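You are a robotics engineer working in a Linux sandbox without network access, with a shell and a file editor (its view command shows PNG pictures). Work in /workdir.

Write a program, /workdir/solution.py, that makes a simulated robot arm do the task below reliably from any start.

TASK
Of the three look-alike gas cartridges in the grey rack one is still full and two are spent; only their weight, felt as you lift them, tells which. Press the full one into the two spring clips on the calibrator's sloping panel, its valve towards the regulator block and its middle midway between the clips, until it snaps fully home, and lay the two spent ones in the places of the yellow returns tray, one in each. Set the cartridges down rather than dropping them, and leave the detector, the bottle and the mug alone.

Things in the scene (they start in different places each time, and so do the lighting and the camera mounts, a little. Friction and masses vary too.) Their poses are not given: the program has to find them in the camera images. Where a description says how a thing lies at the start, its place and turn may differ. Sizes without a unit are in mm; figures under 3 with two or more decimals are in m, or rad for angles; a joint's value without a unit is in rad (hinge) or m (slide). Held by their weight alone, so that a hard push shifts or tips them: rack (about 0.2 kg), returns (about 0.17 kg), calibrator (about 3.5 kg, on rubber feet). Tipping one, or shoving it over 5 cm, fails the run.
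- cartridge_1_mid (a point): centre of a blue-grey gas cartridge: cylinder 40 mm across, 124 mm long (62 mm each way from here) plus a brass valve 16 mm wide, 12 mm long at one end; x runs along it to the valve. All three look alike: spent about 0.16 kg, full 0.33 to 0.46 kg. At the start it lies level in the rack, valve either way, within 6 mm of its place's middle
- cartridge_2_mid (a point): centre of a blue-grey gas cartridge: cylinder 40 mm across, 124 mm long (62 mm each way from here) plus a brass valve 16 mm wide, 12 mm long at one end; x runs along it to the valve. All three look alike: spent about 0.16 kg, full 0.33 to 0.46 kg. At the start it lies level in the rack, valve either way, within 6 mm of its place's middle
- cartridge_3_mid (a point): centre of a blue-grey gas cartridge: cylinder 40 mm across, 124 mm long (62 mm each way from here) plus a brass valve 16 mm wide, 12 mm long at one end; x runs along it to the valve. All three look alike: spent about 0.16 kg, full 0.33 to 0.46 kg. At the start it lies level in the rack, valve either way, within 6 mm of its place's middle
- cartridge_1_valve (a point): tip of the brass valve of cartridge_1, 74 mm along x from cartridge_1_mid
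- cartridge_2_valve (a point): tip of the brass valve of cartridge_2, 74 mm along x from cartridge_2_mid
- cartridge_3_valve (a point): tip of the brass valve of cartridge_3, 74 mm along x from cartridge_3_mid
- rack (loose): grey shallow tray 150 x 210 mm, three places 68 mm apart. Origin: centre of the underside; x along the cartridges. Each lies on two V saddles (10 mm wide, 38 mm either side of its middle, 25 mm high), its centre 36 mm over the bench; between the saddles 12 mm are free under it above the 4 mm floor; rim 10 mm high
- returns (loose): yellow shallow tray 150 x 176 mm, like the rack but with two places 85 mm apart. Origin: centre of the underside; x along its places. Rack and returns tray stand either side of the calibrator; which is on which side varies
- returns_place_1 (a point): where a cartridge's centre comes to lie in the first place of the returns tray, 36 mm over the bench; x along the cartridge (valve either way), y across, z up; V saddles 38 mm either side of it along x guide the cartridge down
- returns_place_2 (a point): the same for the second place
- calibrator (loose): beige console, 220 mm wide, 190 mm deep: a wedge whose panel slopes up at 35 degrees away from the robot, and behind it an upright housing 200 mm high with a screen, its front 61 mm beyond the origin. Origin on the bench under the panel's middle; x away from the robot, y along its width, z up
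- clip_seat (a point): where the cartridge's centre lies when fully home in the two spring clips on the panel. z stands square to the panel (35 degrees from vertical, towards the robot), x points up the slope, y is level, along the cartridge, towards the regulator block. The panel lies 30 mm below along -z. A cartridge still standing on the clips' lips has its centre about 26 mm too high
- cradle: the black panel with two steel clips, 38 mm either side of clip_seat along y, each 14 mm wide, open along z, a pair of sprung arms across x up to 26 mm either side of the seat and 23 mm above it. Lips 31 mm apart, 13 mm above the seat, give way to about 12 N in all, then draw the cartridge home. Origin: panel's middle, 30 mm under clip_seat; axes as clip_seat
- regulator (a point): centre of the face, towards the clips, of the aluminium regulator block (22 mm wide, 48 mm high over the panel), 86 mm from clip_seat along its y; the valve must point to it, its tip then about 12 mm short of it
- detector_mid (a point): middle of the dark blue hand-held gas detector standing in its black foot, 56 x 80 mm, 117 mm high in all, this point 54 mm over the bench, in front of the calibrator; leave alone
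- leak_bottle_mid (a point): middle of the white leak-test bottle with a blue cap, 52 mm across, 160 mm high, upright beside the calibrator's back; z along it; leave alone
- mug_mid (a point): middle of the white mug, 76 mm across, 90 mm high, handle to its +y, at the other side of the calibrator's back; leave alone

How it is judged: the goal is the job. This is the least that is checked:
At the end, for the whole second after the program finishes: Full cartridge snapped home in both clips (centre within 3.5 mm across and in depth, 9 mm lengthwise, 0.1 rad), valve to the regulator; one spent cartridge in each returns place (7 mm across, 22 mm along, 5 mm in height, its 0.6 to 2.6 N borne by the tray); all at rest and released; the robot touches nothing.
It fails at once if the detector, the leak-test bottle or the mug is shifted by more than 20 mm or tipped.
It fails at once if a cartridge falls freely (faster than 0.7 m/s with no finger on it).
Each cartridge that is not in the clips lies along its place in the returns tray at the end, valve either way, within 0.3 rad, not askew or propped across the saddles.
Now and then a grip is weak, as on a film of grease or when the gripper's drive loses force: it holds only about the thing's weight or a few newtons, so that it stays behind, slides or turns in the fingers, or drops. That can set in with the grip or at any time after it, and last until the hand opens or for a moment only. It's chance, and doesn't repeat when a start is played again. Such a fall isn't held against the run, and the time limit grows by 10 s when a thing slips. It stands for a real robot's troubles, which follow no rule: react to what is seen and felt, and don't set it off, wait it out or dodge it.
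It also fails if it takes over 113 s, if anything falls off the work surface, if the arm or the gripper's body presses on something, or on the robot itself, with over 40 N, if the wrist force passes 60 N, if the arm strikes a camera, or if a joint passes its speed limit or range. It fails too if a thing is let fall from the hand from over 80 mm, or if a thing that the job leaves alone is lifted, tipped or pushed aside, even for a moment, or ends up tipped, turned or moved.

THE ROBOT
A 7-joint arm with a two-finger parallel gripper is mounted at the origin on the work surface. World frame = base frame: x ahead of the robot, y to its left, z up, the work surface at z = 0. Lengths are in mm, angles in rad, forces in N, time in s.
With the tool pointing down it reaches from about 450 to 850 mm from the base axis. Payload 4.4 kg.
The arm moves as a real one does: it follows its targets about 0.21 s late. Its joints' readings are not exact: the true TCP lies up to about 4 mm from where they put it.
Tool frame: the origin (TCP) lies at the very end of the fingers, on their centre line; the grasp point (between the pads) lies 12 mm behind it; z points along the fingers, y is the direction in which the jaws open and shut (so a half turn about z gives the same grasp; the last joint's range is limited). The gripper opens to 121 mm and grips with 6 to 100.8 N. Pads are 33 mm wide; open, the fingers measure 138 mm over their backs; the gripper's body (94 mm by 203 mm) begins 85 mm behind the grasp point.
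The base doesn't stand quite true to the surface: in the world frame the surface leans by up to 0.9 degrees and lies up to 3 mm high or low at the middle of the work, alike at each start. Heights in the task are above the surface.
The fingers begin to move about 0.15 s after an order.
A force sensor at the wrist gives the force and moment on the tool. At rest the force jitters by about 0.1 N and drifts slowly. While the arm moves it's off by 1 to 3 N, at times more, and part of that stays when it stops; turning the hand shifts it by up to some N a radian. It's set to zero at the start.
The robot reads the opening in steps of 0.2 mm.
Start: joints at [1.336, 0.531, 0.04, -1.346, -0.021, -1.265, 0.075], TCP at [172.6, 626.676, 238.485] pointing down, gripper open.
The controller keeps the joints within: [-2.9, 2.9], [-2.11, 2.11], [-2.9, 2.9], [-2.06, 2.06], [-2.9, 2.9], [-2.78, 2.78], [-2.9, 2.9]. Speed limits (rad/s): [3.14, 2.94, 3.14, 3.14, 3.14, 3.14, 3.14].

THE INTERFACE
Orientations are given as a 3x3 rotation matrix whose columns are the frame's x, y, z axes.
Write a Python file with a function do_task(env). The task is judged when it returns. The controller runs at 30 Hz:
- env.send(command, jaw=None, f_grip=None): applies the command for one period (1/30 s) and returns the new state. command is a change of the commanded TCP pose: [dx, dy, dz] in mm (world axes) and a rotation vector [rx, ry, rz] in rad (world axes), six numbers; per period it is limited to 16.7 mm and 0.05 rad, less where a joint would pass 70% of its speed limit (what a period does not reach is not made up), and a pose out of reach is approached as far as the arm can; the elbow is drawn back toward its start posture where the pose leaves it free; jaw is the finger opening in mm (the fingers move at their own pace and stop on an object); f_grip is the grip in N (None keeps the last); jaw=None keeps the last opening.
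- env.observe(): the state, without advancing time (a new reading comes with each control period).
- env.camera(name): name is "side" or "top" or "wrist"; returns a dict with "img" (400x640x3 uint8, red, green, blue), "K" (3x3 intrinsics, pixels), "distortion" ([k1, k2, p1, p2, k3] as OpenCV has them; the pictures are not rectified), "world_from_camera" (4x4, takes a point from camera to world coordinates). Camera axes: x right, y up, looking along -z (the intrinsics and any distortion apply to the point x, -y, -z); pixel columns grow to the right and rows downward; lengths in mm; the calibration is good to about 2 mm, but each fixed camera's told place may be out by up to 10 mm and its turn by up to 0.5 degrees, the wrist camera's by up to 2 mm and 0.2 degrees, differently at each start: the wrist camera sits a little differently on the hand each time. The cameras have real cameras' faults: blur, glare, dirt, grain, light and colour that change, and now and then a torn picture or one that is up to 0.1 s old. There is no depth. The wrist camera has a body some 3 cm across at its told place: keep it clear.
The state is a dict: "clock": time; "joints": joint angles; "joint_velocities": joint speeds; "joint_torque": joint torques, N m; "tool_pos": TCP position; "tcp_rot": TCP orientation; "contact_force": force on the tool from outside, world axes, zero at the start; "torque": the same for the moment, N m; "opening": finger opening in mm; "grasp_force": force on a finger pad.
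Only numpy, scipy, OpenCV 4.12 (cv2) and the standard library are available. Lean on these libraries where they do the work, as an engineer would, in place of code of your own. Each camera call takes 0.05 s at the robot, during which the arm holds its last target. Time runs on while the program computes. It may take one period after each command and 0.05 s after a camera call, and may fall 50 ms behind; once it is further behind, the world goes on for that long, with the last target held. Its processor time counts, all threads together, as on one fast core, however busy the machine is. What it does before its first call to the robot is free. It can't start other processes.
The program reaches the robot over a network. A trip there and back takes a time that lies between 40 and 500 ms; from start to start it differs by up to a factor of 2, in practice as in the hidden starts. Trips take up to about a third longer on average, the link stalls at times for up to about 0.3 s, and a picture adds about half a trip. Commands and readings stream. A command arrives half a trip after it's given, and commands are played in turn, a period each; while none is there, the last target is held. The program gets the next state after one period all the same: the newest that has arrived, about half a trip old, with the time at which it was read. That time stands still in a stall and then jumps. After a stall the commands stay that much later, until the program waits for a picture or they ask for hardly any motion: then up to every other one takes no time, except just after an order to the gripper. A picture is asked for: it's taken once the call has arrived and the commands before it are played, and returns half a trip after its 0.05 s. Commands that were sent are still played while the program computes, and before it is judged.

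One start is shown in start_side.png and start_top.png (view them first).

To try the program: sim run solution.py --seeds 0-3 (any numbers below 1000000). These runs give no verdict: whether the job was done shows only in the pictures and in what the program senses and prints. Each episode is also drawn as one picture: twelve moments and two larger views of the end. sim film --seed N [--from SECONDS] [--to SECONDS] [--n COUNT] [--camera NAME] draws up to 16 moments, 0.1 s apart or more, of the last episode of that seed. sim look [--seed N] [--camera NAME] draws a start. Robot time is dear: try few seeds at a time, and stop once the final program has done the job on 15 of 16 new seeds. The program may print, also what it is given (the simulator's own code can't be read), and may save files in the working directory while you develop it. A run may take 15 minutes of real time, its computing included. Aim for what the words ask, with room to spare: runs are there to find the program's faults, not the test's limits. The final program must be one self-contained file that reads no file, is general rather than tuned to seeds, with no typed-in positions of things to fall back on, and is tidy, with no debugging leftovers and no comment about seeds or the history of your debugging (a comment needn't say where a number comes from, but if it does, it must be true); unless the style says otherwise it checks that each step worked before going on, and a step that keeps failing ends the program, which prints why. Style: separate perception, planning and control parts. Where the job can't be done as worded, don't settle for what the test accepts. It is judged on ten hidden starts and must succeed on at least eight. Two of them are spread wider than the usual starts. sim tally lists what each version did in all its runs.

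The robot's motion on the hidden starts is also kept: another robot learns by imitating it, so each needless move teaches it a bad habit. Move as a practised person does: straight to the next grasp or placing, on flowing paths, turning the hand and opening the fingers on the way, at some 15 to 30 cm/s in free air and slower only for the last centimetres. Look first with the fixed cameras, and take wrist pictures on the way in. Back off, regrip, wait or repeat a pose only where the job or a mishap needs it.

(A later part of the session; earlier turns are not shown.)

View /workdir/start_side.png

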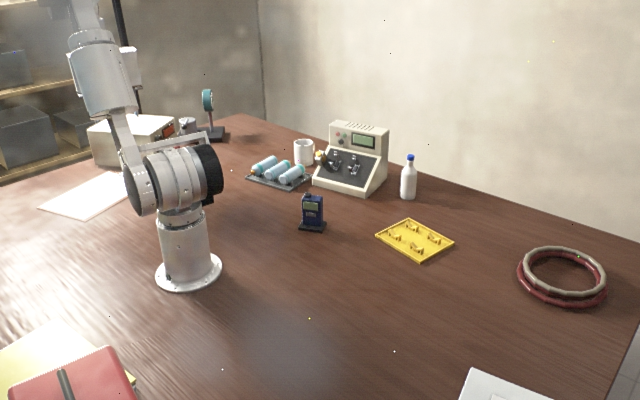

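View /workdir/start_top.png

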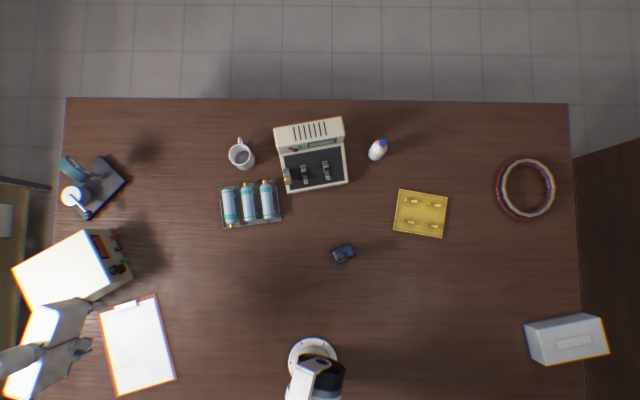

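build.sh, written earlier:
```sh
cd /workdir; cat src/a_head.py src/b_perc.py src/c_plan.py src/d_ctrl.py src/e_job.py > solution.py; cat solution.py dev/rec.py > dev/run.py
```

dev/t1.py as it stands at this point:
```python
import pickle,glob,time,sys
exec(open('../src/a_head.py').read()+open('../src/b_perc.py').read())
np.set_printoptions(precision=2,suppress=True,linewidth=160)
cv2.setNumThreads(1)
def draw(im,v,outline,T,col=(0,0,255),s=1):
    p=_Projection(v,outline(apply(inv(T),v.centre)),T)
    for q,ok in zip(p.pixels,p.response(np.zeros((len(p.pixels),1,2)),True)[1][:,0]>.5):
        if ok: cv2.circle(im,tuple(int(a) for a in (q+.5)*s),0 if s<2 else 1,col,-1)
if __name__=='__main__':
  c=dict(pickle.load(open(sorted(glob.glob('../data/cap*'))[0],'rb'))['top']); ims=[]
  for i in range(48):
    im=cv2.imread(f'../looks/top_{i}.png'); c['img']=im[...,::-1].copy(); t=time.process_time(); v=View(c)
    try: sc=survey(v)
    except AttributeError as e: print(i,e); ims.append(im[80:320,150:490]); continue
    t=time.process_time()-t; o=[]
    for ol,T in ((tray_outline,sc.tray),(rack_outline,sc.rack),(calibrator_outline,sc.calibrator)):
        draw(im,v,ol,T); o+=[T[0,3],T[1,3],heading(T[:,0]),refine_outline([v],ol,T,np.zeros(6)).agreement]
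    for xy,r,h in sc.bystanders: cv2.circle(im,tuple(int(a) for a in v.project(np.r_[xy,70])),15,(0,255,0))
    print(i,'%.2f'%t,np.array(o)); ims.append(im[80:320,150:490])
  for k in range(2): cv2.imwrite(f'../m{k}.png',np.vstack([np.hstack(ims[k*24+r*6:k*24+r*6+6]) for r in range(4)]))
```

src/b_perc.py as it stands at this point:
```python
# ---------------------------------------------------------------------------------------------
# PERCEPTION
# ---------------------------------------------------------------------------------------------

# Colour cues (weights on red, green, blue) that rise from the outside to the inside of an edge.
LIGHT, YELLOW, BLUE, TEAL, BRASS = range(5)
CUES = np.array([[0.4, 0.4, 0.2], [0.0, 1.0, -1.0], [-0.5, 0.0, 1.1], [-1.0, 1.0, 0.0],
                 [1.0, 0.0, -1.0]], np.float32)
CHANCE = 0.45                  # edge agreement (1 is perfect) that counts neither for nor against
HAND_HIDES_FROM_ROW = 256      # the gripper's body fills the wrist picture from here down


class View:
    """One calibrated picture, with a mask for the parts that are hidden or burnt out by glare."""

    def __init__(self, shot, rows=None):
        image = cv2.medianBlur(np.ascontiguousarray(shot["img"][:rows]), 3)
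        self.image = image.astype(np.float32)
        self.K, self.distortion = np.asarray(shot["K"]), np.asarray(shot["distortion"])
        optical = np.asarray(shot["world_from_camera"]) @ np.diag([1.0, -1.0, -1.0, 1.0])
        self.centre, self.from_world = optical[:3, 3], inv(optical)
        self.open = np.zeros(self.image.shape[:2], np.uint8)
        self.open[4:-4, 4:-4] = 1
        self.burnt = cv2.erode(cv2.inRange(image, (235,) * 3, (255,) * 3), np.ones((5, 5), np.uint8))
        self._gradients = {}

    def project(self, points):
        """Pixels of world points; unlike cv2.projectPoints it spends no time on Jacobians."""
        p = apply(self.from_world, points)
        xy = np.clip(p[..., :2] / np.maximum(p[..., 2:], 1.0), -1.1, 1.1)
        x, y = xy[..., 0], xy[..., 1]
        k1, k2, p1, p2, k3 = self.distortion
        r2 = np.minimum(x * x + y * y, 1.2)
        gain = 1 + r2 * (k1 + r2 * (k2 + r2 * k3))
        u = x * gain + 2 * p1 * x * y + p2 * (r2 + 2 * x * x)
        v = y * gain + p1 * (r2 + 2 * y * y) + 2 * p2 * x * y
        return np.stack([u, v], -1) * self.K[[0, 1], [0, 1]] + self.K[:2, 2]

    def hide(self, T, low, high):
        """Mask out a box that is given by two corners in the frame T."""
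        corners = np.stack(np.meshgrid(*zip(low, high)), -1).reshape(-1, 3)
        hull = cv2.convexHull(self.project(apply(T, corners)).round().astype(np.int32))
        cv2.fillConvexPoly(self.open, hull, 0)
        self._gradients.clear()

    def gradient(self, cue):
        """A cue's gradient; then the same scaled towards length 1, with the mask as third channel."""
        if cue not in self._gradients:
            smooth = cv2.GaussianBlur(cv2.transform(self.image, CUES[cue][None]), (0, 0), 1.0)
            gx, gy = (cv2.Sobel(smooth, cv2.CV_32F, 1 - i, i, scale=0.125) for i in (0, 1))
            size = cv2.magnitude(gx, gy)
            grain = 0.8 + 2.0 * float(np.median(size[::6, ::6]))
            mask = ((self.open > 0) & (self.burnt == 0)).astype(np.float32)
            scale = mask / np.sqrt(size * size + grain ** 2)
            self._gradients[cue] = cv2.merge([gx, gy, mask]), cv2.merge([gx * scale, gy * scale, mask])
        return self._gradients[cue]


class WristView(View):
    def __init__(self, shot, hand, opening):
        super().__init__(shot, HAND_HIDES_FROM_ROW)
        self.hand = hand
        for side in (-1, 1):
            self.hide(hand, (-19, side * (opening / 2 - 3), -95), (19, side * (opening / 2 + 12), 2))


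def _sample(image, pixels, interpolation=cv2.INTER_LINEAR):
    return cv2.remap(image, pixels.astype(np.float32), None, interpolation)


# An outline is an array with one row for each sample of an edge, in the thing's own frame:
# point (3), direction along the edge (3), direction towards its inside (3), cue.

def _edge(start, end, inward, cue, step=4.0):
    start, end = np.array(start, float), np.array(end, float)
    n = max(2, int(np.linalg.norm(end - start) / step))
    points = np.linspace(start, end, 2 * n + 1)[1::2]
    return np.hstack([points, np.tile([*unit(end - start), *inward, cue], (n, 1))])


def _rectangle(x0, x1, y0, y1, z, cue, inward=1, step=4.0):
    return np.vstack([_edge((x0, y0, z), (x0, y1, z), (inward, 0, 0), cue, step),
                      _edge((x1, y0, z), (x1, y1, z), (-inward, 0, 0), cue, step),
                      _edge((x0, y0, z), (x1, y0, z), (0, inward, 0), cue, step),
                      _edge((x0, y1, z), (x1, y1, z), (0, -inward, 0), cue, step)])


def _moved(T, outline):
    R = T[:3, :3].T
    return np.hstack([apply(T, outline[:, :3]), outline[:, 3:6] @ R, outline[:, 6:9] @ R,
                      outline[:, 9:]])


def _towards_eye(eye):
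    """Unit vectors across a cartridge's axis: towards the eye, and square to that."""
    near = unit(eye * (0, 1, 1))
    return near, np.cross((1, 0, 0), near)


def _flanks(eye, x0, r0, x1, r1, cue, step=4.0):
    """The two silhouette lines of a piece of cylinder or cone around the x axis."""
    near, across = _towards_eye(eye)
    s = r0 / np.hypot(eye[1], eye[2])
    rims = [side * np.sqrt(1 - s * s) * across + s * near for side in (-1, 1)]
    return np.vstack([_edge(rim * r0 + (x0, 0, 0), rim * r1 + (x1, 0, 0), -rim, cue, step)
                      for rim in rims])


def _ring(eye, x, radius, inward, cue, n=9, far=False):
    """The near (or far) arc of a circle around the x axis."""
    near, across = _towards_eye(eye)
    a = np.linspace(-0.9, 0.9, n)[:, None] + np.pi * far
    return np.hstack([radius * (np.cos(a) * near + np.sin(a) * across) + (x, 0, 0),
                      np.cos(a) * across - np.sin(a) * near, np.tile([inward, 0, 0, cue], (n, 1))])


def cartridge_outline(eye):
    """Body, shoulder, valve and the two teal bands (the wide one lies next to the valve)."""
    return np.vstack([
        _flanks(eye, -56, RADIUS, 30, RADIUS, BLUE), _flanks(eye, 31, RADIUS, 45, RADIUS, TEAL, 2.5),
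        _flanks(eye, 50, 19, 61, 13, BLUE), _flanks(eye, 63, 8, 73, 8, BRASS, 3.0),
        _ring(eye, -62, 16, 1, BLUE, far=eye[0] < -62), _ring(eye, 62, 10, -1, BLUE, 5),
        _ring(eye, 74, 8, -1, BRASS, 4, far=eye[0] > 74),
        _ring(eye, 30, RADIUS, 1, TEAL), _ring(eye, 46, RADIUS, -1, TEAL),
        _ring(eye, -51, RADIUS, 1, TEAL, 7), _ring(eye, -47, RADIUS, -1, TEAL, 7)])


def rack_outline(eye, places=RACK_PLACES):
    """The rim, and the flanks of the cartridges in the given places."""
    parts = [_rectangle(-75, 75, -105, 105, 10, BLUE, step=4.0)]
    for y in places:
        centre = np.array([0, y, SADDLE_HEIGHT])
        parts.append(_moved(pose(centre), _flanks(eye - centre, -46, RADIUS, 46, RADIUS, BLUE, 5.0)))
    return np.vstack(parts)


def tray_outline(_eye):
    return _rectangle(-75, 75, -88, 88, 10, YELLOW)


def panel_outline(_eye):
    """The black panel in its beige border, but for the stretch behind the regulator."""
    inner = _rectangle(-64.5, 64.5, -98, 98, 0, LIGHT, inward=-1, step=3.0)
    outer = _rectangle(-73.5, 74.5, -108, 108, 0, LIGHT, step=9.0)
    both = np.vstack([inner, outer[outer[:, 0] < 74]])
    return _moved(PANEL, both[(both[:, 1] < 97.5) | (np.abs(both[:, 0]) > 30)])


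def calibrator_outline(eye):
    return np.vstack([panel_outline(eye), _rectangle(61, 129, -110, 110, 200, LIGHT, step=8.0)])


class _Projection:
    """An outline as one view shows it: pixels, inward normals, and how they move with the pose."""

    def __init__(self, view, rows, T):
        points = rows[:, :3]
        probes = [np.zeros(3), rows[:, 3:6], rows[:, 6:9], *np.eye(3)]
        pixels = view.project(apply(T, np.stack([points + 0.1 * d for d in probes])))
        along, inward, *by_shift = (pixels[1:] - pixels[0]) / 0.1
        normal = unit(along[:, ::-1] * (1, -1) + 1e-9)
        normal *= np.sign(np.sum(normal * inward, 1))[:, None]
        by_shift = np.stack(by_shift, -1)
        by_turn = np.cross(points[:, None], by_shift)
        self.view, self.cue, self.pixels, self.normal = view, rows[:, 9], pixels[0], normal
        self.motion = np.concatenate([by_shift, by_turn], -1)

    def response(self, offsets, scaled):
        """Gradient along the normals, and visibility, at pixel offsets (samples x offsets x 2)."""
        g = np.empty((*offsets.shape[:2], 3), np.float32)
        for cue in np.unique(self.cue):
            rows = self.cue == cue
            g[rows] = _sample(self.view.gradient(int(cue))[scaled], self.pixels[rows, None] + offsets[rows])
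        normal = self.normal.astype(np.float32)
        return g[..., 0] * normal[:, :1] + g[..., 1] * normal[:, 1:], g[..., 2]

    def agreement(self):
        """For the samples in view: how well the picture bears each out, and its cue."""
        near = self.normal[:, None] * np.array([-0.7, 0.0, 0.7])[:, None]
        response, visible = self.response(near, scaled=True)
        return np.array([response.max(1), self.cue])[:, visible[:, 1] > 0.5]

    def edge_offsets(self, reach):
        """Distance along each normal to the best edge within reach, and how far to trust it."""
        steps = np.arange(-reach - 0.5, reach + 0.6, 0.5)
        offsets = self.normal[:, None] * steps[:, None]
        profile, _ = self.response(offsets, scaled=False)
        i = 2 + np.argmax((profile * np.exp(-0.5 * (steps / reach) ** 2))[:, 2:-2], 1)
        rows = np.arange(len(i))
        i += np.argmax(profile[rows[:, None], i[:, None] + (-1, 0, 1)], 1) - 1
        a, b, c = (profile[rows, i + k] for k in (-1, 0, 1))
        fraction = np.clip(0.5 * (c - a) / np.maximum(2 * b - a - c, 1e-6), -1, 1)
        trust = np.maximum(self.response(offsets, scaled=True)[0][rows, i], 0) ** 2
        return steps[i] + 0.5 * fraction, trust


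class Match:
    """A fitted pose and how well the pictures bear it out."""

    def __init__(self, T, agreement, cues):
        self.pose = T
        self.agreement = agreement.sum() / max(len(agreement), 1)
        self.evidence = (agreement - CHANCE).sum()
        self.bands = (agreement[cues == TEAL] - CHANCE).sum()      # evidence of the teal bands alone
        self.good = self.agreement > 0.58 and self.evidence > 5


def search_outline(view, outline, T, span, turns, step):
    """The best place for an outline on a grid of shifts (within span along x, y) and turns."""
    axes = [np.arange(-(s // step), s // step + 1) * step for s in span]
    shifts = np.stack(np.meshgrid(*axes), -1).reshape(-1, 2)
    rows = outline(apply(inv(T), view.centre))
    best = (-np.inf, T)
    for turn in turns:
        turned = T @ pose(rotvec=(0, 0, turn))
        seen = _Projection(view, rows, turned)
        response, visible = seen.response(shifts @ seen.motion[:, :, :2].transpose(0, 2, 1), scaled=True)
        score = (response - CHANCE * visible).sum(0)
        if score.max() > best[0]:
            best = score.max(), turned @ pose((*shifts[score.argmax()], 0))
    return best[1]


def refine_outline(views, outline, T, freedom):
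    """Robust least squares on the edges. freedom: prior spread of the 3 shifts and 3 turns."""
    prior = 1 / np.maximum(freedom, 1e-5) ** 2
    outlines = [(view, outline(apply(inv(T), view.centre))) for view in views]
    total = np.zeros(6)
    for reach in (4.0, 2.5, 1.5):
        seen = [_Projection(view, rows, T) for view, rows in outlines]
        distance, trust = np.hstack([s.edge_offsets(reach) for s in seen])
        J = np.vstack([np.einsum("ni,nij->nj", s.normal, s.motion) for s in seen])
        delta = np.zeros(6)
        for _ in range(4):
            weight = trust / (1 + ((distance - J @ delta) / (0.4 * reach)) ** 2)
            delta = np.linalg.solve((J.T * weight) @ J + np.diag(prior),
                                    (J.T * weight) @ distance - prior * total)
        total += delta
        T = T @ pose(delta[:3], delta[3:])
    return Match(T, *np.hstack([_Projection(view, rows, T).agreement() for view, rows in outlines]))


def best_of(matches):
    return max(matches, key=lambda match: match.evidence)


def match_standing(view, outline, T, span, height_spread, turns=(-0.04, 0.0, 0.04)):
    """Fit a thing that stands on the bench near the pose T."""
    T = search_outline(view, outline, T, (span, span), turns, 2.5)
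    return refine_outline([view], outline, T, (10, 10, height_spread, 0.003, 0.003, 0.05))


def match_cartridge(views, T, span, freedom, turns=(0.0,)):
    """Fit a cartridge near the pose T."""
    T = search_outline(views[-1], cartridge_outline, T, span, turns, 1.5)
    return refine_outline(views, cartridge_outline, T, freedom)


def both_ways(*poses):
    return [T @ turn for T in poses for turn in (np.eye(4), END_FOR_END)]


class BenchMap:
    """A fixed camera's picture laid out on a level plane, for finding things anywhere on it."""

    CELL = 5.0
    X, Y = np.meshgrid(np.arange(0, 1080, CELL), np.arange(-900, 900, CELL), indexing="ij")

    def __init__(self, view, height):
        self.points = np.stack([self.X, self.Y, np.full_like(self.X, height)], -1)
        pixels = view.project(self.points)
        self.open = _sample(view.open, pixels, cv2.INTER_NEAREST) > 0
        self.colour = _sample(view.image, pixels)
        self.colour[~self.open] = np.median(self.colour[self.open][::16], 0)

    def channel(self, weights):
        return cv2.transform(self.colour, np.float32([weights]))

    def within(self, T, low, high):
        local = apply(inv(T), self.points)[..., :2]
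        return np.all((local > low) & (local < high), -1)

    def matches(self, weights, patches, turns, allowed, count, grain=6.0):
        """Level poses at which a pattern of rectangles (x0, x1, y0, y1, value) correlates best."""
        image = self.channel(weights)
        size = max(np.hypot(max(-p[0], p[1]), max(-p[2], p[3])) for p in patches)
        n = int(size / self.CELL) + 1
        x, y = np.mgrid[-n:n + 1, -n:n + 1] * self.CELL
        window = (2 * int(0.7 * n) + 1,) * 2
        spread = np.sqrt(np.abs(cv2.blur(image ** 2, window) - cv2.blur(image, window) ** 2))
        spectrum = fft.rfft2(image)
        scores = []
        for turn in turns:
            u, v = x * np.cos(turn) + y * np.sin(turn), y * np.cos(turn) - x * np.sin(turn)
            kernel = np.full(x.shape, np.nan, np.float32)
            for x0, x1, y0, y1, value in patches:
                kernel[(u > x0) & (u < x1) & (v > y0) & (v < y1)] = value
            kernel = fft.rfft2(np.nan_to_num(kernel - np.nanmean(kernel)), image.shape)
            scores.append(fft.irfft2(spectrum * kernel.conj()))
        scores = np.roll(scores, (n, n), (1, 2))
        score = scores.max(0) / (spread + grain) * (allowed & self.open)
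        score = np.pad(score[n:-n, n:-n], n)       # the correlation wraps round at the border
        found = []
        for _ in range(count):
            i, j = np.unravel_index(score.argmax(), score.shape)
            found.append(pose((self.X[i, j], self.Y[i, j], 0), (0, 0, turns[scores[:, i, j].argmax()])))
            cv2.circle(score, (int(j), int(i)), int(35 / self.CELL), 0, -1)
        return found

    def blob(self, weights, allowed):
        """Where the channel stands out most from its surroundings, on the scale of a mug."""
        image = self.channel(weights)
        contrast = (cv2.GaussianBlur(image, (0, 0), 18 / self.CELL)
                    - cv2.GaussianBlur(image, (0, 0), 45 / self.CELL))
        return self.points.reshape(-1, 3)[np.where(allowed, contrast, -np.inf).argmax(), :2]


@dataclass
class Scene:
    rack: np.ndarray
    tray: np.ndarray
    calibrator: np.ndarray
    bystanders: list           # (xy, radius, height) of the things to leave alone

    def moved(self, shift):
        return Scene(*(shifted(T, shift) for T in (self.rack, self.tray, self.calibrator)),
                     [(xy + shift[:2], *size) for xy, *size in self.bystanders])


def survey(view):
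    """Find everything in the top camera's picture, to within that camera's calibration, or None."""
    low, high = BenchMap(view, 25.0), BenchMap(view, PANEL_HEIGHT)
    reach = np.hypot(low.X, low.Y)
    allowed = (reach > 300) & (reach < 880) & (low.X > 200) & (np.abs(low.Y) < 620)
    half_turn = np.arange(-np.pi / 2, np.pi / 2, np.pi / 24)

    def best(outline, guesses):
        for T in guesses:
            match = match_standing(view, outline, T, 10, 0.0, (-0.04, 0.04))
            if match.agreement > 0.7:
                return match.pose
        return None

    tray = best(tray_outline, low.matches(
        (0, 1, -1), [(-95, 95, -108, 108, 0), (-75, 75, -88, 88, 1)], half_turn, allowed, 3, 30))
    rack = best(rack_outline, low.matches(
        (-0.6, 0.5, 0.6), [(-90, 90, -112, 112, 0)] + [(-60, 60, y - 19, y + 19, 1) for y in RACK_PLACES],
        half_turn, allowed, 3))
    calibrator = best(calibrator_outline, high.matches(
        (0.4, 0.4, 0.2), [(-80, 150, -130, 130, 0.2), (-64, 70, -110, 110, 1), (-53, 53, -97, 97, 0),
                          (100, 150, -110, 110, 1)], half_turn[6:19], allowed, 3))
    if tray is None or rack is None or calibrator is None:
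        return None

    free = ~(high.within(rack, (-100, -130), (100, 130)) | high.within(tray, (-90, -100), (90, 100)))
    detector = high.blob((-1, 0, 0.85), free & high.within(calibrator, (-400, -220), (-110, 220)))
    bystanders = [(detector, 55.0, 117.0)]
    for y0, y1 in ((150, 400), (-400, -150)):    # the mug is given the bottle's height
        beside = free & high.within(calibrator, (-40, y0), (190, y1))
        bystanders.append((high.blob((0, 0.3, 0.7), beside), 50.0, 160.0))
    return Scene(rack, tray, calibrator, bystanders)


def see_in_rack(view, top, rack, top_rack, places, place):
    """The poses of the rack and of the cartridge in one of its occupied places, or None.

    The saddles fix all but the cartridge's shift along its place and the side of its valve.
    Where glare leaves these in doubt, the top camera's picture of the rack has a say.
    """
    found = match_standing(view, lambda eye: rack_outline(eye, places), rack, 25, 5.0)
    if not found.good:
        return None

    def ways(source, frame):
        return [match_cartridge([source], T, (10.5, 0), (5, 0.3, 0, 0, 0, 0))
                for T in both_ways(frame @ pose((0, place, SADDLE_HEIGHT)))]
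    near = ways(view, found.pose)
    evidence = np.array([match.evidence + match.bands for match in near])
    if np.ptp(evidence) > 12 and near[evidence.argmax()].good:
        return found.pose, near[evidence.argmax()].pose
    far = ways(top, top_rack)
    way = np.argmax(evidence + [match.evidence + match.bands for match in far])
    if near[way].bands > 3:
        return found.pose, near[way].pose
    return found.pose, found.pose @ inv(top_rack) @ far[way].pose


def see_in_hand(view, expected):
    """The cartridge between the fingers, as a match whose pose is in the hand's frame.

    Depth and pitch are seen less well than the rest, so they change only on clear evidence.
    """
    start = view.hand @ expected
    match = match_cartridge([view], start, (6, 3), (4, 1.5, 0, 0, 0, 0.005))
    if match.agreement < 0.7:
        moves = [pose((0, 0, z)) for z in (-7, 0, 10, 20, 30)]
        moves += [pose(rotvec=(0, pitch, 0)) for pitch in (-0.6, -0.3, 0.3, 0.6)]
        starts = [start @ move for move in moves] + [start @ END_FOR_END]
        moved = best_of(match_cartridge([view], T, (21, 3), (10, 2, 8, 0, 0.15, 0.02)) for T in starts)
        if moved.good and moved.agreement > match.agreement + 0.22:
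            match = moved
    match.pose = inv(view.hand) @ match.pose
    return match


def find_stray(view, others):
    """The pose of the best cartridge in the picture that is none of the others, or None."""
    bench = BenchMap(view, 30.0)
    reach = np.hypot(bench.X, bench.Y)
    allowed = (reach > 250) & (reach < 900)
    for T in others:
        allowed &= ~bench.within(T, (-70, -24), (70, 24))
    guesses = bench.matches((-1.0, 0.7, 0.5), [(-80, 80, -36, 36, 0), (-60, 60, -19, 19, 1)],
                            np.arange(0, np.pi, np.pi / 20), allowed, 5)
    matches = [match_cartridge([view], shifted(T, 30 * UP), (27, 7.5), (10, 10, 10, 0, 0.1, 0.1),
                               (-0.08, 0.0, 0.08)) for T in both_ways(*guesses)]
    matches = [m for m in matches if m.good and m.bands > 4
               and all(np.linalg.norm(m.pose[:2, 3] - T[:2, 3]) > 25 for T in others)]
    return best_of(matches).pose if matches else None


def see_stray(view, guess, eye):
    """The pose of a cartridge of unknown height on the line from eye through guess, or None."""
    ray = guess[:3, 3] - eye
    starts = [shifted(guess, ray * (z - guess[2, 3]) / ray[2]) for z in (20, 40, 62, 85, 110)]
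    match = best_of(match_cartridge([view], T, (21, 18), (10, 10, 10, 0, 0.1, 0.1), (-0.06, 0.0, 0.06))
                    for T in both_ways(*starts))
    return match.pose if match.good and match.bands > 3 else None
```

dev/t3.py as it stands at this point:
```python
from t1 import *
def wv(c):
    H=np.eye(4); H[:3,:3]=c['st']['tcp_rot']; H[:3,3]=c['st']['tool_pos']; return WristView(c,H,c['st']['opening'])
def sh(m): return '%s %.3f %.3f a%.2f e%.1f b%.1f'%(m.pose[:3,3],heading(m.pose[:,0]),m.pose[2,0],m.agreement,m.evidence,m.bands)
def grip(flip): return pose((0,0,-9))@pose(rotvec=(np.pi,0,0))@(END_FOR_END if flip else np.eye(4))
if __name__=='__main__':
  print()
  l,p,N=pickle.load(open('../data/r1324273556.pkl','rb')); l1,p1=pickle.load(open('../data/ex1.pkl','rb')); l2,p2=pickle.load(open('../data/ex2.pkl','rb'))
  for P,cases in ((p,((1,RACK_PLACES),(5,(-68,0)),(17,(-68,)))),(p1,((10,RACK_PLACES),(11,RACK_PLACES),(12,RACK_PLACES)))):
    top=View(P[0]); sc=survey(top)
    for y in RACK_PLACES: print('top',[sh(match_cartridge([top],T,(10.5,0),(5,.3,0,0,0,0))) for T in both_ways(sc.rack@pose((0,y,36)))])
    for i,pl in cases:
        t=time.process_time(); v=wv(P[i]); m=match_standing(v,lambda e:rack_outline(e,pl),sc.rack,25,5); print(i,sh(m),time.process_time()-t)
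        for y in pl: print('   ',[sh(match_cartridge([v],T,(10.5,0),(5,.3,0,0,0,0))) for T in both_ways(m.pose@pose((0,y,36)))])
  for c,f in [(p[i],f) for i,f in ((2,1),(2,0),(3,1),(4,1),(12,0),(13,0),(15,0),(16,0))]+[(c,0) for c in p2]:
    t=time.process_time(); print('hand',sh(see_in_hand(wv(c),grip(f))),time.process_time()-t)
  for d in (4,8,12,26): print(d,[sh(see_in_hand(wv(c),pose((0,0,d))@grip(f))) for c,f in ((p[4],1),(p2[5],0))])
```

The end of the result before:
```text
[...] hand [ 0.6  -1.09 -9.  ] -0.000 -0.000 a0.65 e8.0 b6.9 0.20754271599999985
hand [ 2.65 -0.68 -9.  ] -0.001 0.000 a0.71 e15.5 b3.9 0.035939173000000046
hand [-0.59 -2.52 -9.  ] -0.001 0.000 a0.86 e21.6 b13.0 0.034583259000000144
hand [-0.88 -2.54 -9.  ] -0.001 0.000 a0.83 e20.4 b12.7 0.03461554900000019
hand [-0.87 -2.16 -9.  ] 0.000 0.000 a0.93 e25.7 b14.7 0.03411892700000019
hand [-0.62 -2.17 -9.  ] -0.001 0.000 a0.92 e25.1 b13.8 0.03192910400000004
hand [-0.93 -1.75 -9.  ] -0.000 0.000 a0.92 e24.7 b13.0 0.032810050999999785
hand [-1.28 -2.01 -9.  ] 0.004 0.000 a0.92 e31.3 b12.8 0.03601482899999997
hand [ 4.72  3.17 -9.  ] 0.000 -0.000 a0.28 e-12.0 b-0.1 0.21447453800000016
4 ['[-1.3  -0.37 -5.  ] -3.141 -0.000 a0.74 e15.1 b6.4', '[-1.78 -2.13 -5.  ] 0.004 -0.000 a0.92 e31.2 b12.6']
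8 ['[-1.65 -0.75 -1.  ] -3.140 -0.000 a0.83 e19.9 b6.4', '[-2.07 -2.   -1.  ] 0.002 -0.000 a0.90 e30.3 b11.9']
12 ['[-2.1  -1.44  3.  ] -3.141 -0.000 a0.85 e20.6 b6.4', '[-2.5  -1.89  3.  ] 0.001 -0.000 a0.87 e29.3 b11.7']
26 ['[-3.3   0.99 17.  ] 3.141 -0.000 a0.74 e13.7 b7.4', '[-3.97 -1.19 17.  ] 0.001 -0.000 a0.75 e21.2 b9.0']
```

```bash
cd /workdir; cat > dev/ed.py <<'E'
class Ed:
    def __init__(s,f): s.f='/workdir/'+f; s.s=open(s.f).read()
    def rep(s,a,b):
        assert a in s.s,a
        s.s=s.s.replace(a,b); s.w()
    def between(s,a,b,new):
        i=s.s.index(a); j=s.s.index(b,i) if b else len(s.s); s.s=s.s[:i]+new+s.s[j:]; s.w()
    def w(s): open(s.f,'w').write(s.s)
E
cd dev; python3 - <<'E'
from ed import Ed
e=Ed('src/b_perc.py')
e.between("        near = self.normal[:, None] * np.array([-0.7","\n    def edge_offsets","""        distance, trust = self.edge_offsets(2.5)
        visible = self.response(np.zeros((len(trust), 1, 2)), scaled=True)[1][:, 0] > 0.5
        return np.array([np.sqrt(trust) * np.exp(-0.5 * (distance / 1.3) ** 2), self.cue])[:, visible]
""")
e.rep("CHANCE = 0.45 ","CHANCE = 0.3  ")
e.rep("self.agreement > 0.58","self.agreement > 0.48")
e.rep("match.agreement > 0.7","match.agreement > 0.6")
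e.rep("(10.5, 0), (5, 0.3","(7.5, 0), (3, 0.3")
e.rep("match.agreement < 0.7","match.agreement < 0.6")
e.rep("moved.good and moved.agreement > match.agreement + 0.22","moved.agreement > max(0.55, match.agreement + 0.25)")
e=Ed('dev/t3.py'); e.rep("(10.5,0),(5,.3","(7.5,0),(3,.3")
E
sh ../build.sh; export OMP_NUM_THREADS=1; python3 t1.py | tr -d '[]'| awk '{print $1,$6,$10,$14}' | tr '\n' ';'; python3 t3.py
```

```text
0 0.83 0.81 0.89;1 0.86 0.78 0.92;2 0.91 0.75 0.89;3 0.96 0.81 0.86;4 0.96 0.77 0.88;5 0.92 0.86 0.91;6 0.9 0.74 0.87;7 0.93 0.79 0.9;8 0.96 0.81 0.89;9 0.93 0.86 0.89;10 0.95 0.76 0.82;11 0.92 0.7 0.83;12 0.85 0.76 0.91;13 0.96 0.72 0.88;14 0.95 0.81 0.89;15 0.95 0.78 0.9;16 0.96 0.77 0.89;17 0.87 0.78 0.86;18 0.84 0.85 0.84;19 0.97 0.7 0.89;20 0.97 0.73 0.85;21 0.95 0.78 0.9;22 0.76 0.7 0.87;23 0.96 0.69 0.84;24 0.89 0.79 0.9;25 0.96 0.77 0.86;26 0.97 0.75 0.82;27 0.96 0.7 0.84;28 0.96 0.77 0.85;29 0.91 0.78 0.89;30 0.83 0.73 0.89;31 0.9 0.71 0.88;32 0.84 0.76 0.9;33 0.88 0.76 0.88;34 0.96 0.74 0.85;35 0.76 0.77 0.89;36 0.78 0.75 0.91;37 0.86 0.82 0.89;38 0.94 0.74 0.89;39 0.96 0.81 0.87;40 0.93 0.76 0.88;41 0.84 0.76 0.91;42 0.76 0.75 0.9;43 0.83 0.85 0.89;44 0.93 0.82 0.9;45 0.8 0.83 0.88;46 0.95 0.78 0.86;47 0.92 0.73 0.87;
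top ['[ 464.86 -454.61   35.95] 0.083 0.000 a0.78 e55.3 b13.2', '[ 462.59 -454.77   35.95] -3.058 -0.000 a0.63 e37.6 b1.9']
top ['[ 466.46 -386.12   36.  ] 0.083 0.000 a0.82 e59.3 b17.3', '[ 462.31 -386.39   36.  ] -3.058 -0.000 a0.63 e37.3 b4.0']
top ['[ 459.59 -318.39   36.04] 0.083 0.000 a0.62 e36.1 b4.9', '[ 454.74 -318.78   36.04] -3.058 -0.000 a0.75 e51.5 b13.6']
1 [ 458.58 -392.87   -0.22] 0.100 -0.000 a0.90 e115.3 b0.0 0.123435081
    ['[ 460.29 -460.96   35.66] 0.100 -0.000 a0.81 e36.9 b10.7', '[ 457.97 -461.23   35.66] -3.042 0.000 a0.83 e28.9 b-2.0']
    ['[ 459.85 -392.98   35.78] 0.100 -0.000 a0.70 e22.7 b5.7', '[ 457.65 -393.26   35.78] -3.042 0.000 a0.75 e19.3 b-0.9']
    ['[ 457.04 -324.74   35.9 ] 0.100 -0.000 a0.47 e10.0 b-1.0', '[ 456.55 -324.67   35.9 ] -3.042 0.000 a0.65 e19.0 b-0.3']
5 [ 457.85 -391.96   -0.84] 0.100 -0.000 a0.90 e91.4 b0.0 0.052981807999999964
    ['[ 459.58 -460.14   35.03] 0.100 -0.000 a0.71 e23.2 b5.3', '[ 457.76 -460.35   35.03] -3.042 0.000 a0.77 e20.3 b-1.1']
    ['[ 458.92 -392.17   35.16] 0.100 -0.000 a0.56 e13.4 b5.9', '[ 453.52 -392.78   35.16] -3.042 0.000 a0.57 e8.8 b0.8']
17 [ 456.88 -391.4    -0.83] 0.098 -0.001 a0.96 e88.4 b0.0 0.04720829100000001
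    ['[ 458.33 -459.6    35.15] 0.098 -0.001 a0.69 e18.5 b6.7', '[ 467.43 -458.66   35.15] -3.043 0.001 a0.60 e11.7 b0.5']
top ['[ 376.05 -334.63   35.94] -0.037 0.000 a0.66 e41.0 b3.7', '[ 371.01 -334.54   35.94] 3.105 -0.000 a0.77 e53.6 b17.0']
top ['[ 367.8 -266.3   36. ] -0.037 0.000 a0.82 e58.8 b18.6', '[ 362.66 -266.04   36.  ] 3.105 -0.000 a0.59 e32.6 b5.9']
top ['[ 368.97 -198.61   36.06] -0.037 0.000 a0.82 e59.5 b18.9', '[ 363.97 -198.32   36.06] 3.105 -0.000 a0.60 e34.2 b6.1']
10 [ 373.   -284.23   -2.46] -0.030 -0.000 a0.90 e112.7 b0.0 0.077682743
    ['[ 367.88 -352.07   33.57] -0.030 -0.000 a0.46 e11.0 b-0.4', '[ 375.05 -352.26   33.57] 3.111 0.000 a0.78 e27.9 b5.1']
    ['[ 372.09 -284.21   33.54] -0.030 -0.000 a0.86 e50.6 b17.1', '[ 370.7  -284.2    33.54] 3.111 0.000 a0.67 e31.5 b-0.6']
    ['[ 372.52 -215.94   33.51] -0.030 -0.000 a0.84 e37.0 b14.8', '[ 371.04 -215.93   33.51] 3.111 0.000 a0.72 e22.9 b-1.5']
11 [ 373.15 -284.05   -2.2 ] -0.031 -0.000 a0.83 e101.2 b0.0 0.07370169999999998
    ['[ 366.98 -351.88   33.92] -0.031 -0.000 a0.53 e16.2 b1.3', '[ 375.41 -352.09   33.91] 3.111 0.000 a0.79 e33.5 b9.4']
    ['[ 372.3  -283.98   33.8 ] -0.031 -0.000 a0.79 e36.9 b16.0', '[ 368.48 -283.85   33.8 ] 3.111 0.000 a0.57 e16.7 b-0.5']
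    ['[ 372.73 -215.71   33.68] -0.031 -0.000 a0.78 e36.7 b12.1', '[ 372.05 -215.71   33.68] 3.111 0.000 a0.69 e24.4 b-2.3']
12 [ 373.84 -284.47   -0.26] -0.029 -0.000 a0.82 e105.0 b0.0 0.06855549500000002
    ['[ 367.63 -351.98   36.06] -0.029 -0.000 a0.46 e12.9 b-1.6', '[ 376.31 -352.22   36.06] 3.112 0.000 a0.75 e36.4 b15.4']
    ['[ 373.24 -284.08   35.74] -0.029 -0.000 a0.84 e40.4 b16.4', '[ 368.24 -283.89   35.74] 3.112 0.000 a0.63 e20.0 b2.0']
    ['[ 373.73 -216.17   35.43] -0.029 -0.000 a0.77 e34.7 b13.6', '[ 370.07 -216.13   35.43] 3.112 0.000 a0.58 e16.1 b-0.6']
hand [-1.83 -1.5  -9.  ] 3.141 -0.000 a0.76 e17.1 b8.4 0.12766356999999973
hand [-2.43 -0.83  0.38] 3.137 0.001 a0.94 e24.8 b9.1 0.2506827069999997
hand [-2.04 -1.02 -9.  ] 3.141 -0.000 a0.74 e16.4 b5.2 0.04188509699999976
hand [-0.92 -0.24 -9.  ] -3.141 -0.000 a0.58 e14.3 b5.8 0.2479603629999998
hand [ 0.24 -1.85 -9.  ] -0.000 0.000 a0.52 e9.5 b9.9 0.25188198200000045
hand [ 0.56 -0.56 -9.  ] 0.000 0.000 a0.64 e18.2 b4.7 0.033278452000000236
hand [ 0.6  -1.09 -9.  ] -0.000 -0.000 a0.43 e5.3 b3.8 0.2202541
hand [ 2.65 -0.68 -9.  ] -0.001 0.000 a0.53 e13.3 b1.1 0.23534930900000006
hand [-0.59 -2.52 -9.  ] -0.001 0.000 a0.73 e22.9 b14.3 0.035887461999999815
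hand [-0.88 -2.54 -9.  ] -0.001 0.000 a0.71 e22.0 b13.7 0.03561596499999986
hand [-0.87 -2.16 -9.  ] 0.000 0.000 a0.79 e25.7 b16.9 0.0368678030000007
hand [-0.62 -2.17 -9.  ] -0.001 0.000 a0.80 e26.5 b15.5 0.03782484400000019
hand [-0.93 -1.75 -9.  ] -0.000 0.000 a0.62 e17.0 b11.3 0.03685666500000018
hand [-1.28 -2.01 -9.  ] 0.004 0.000 a0.74 e29.6 b12.1 0.03646527600000038
hand [ 4.72  3.17 -9.  ] 0.000 -0.000 a0.19 e-7.7 b0.4 0.23470332900000024
4 ['[-1.3  -0.37 -5.  ] -3.141 -0.000 a0.63 e17.3 b6.0', '[-1.78 -2.13 -5.  ] 0.004 -0.000 a0.72 e28.1 b12.1']
8 ['[-1.65 -0.75 -1.  ] -3.140 -0.000 a0.61 e16.5 b6.1', '[-2.07 -2.   -1.  ] 0.002 -0.000 a0.58 e18.7 b9.0']
12 ['[-2.1  -1.44  3.  ] -3.141 -0.000 a0.60 e15.2 b5.9', '[-1.34 -2.45 -6.79] 0.019 -0.009 a0.77 e31.5 b14.0']
26 ['[-3.3   0.99 17.  ] 3.141 -0.000 a0.70 e18.7 b6.1', '[-1.48 -2.31 -8.11] 0.014 0.006 a0.77 e31.4 b13.4']
```

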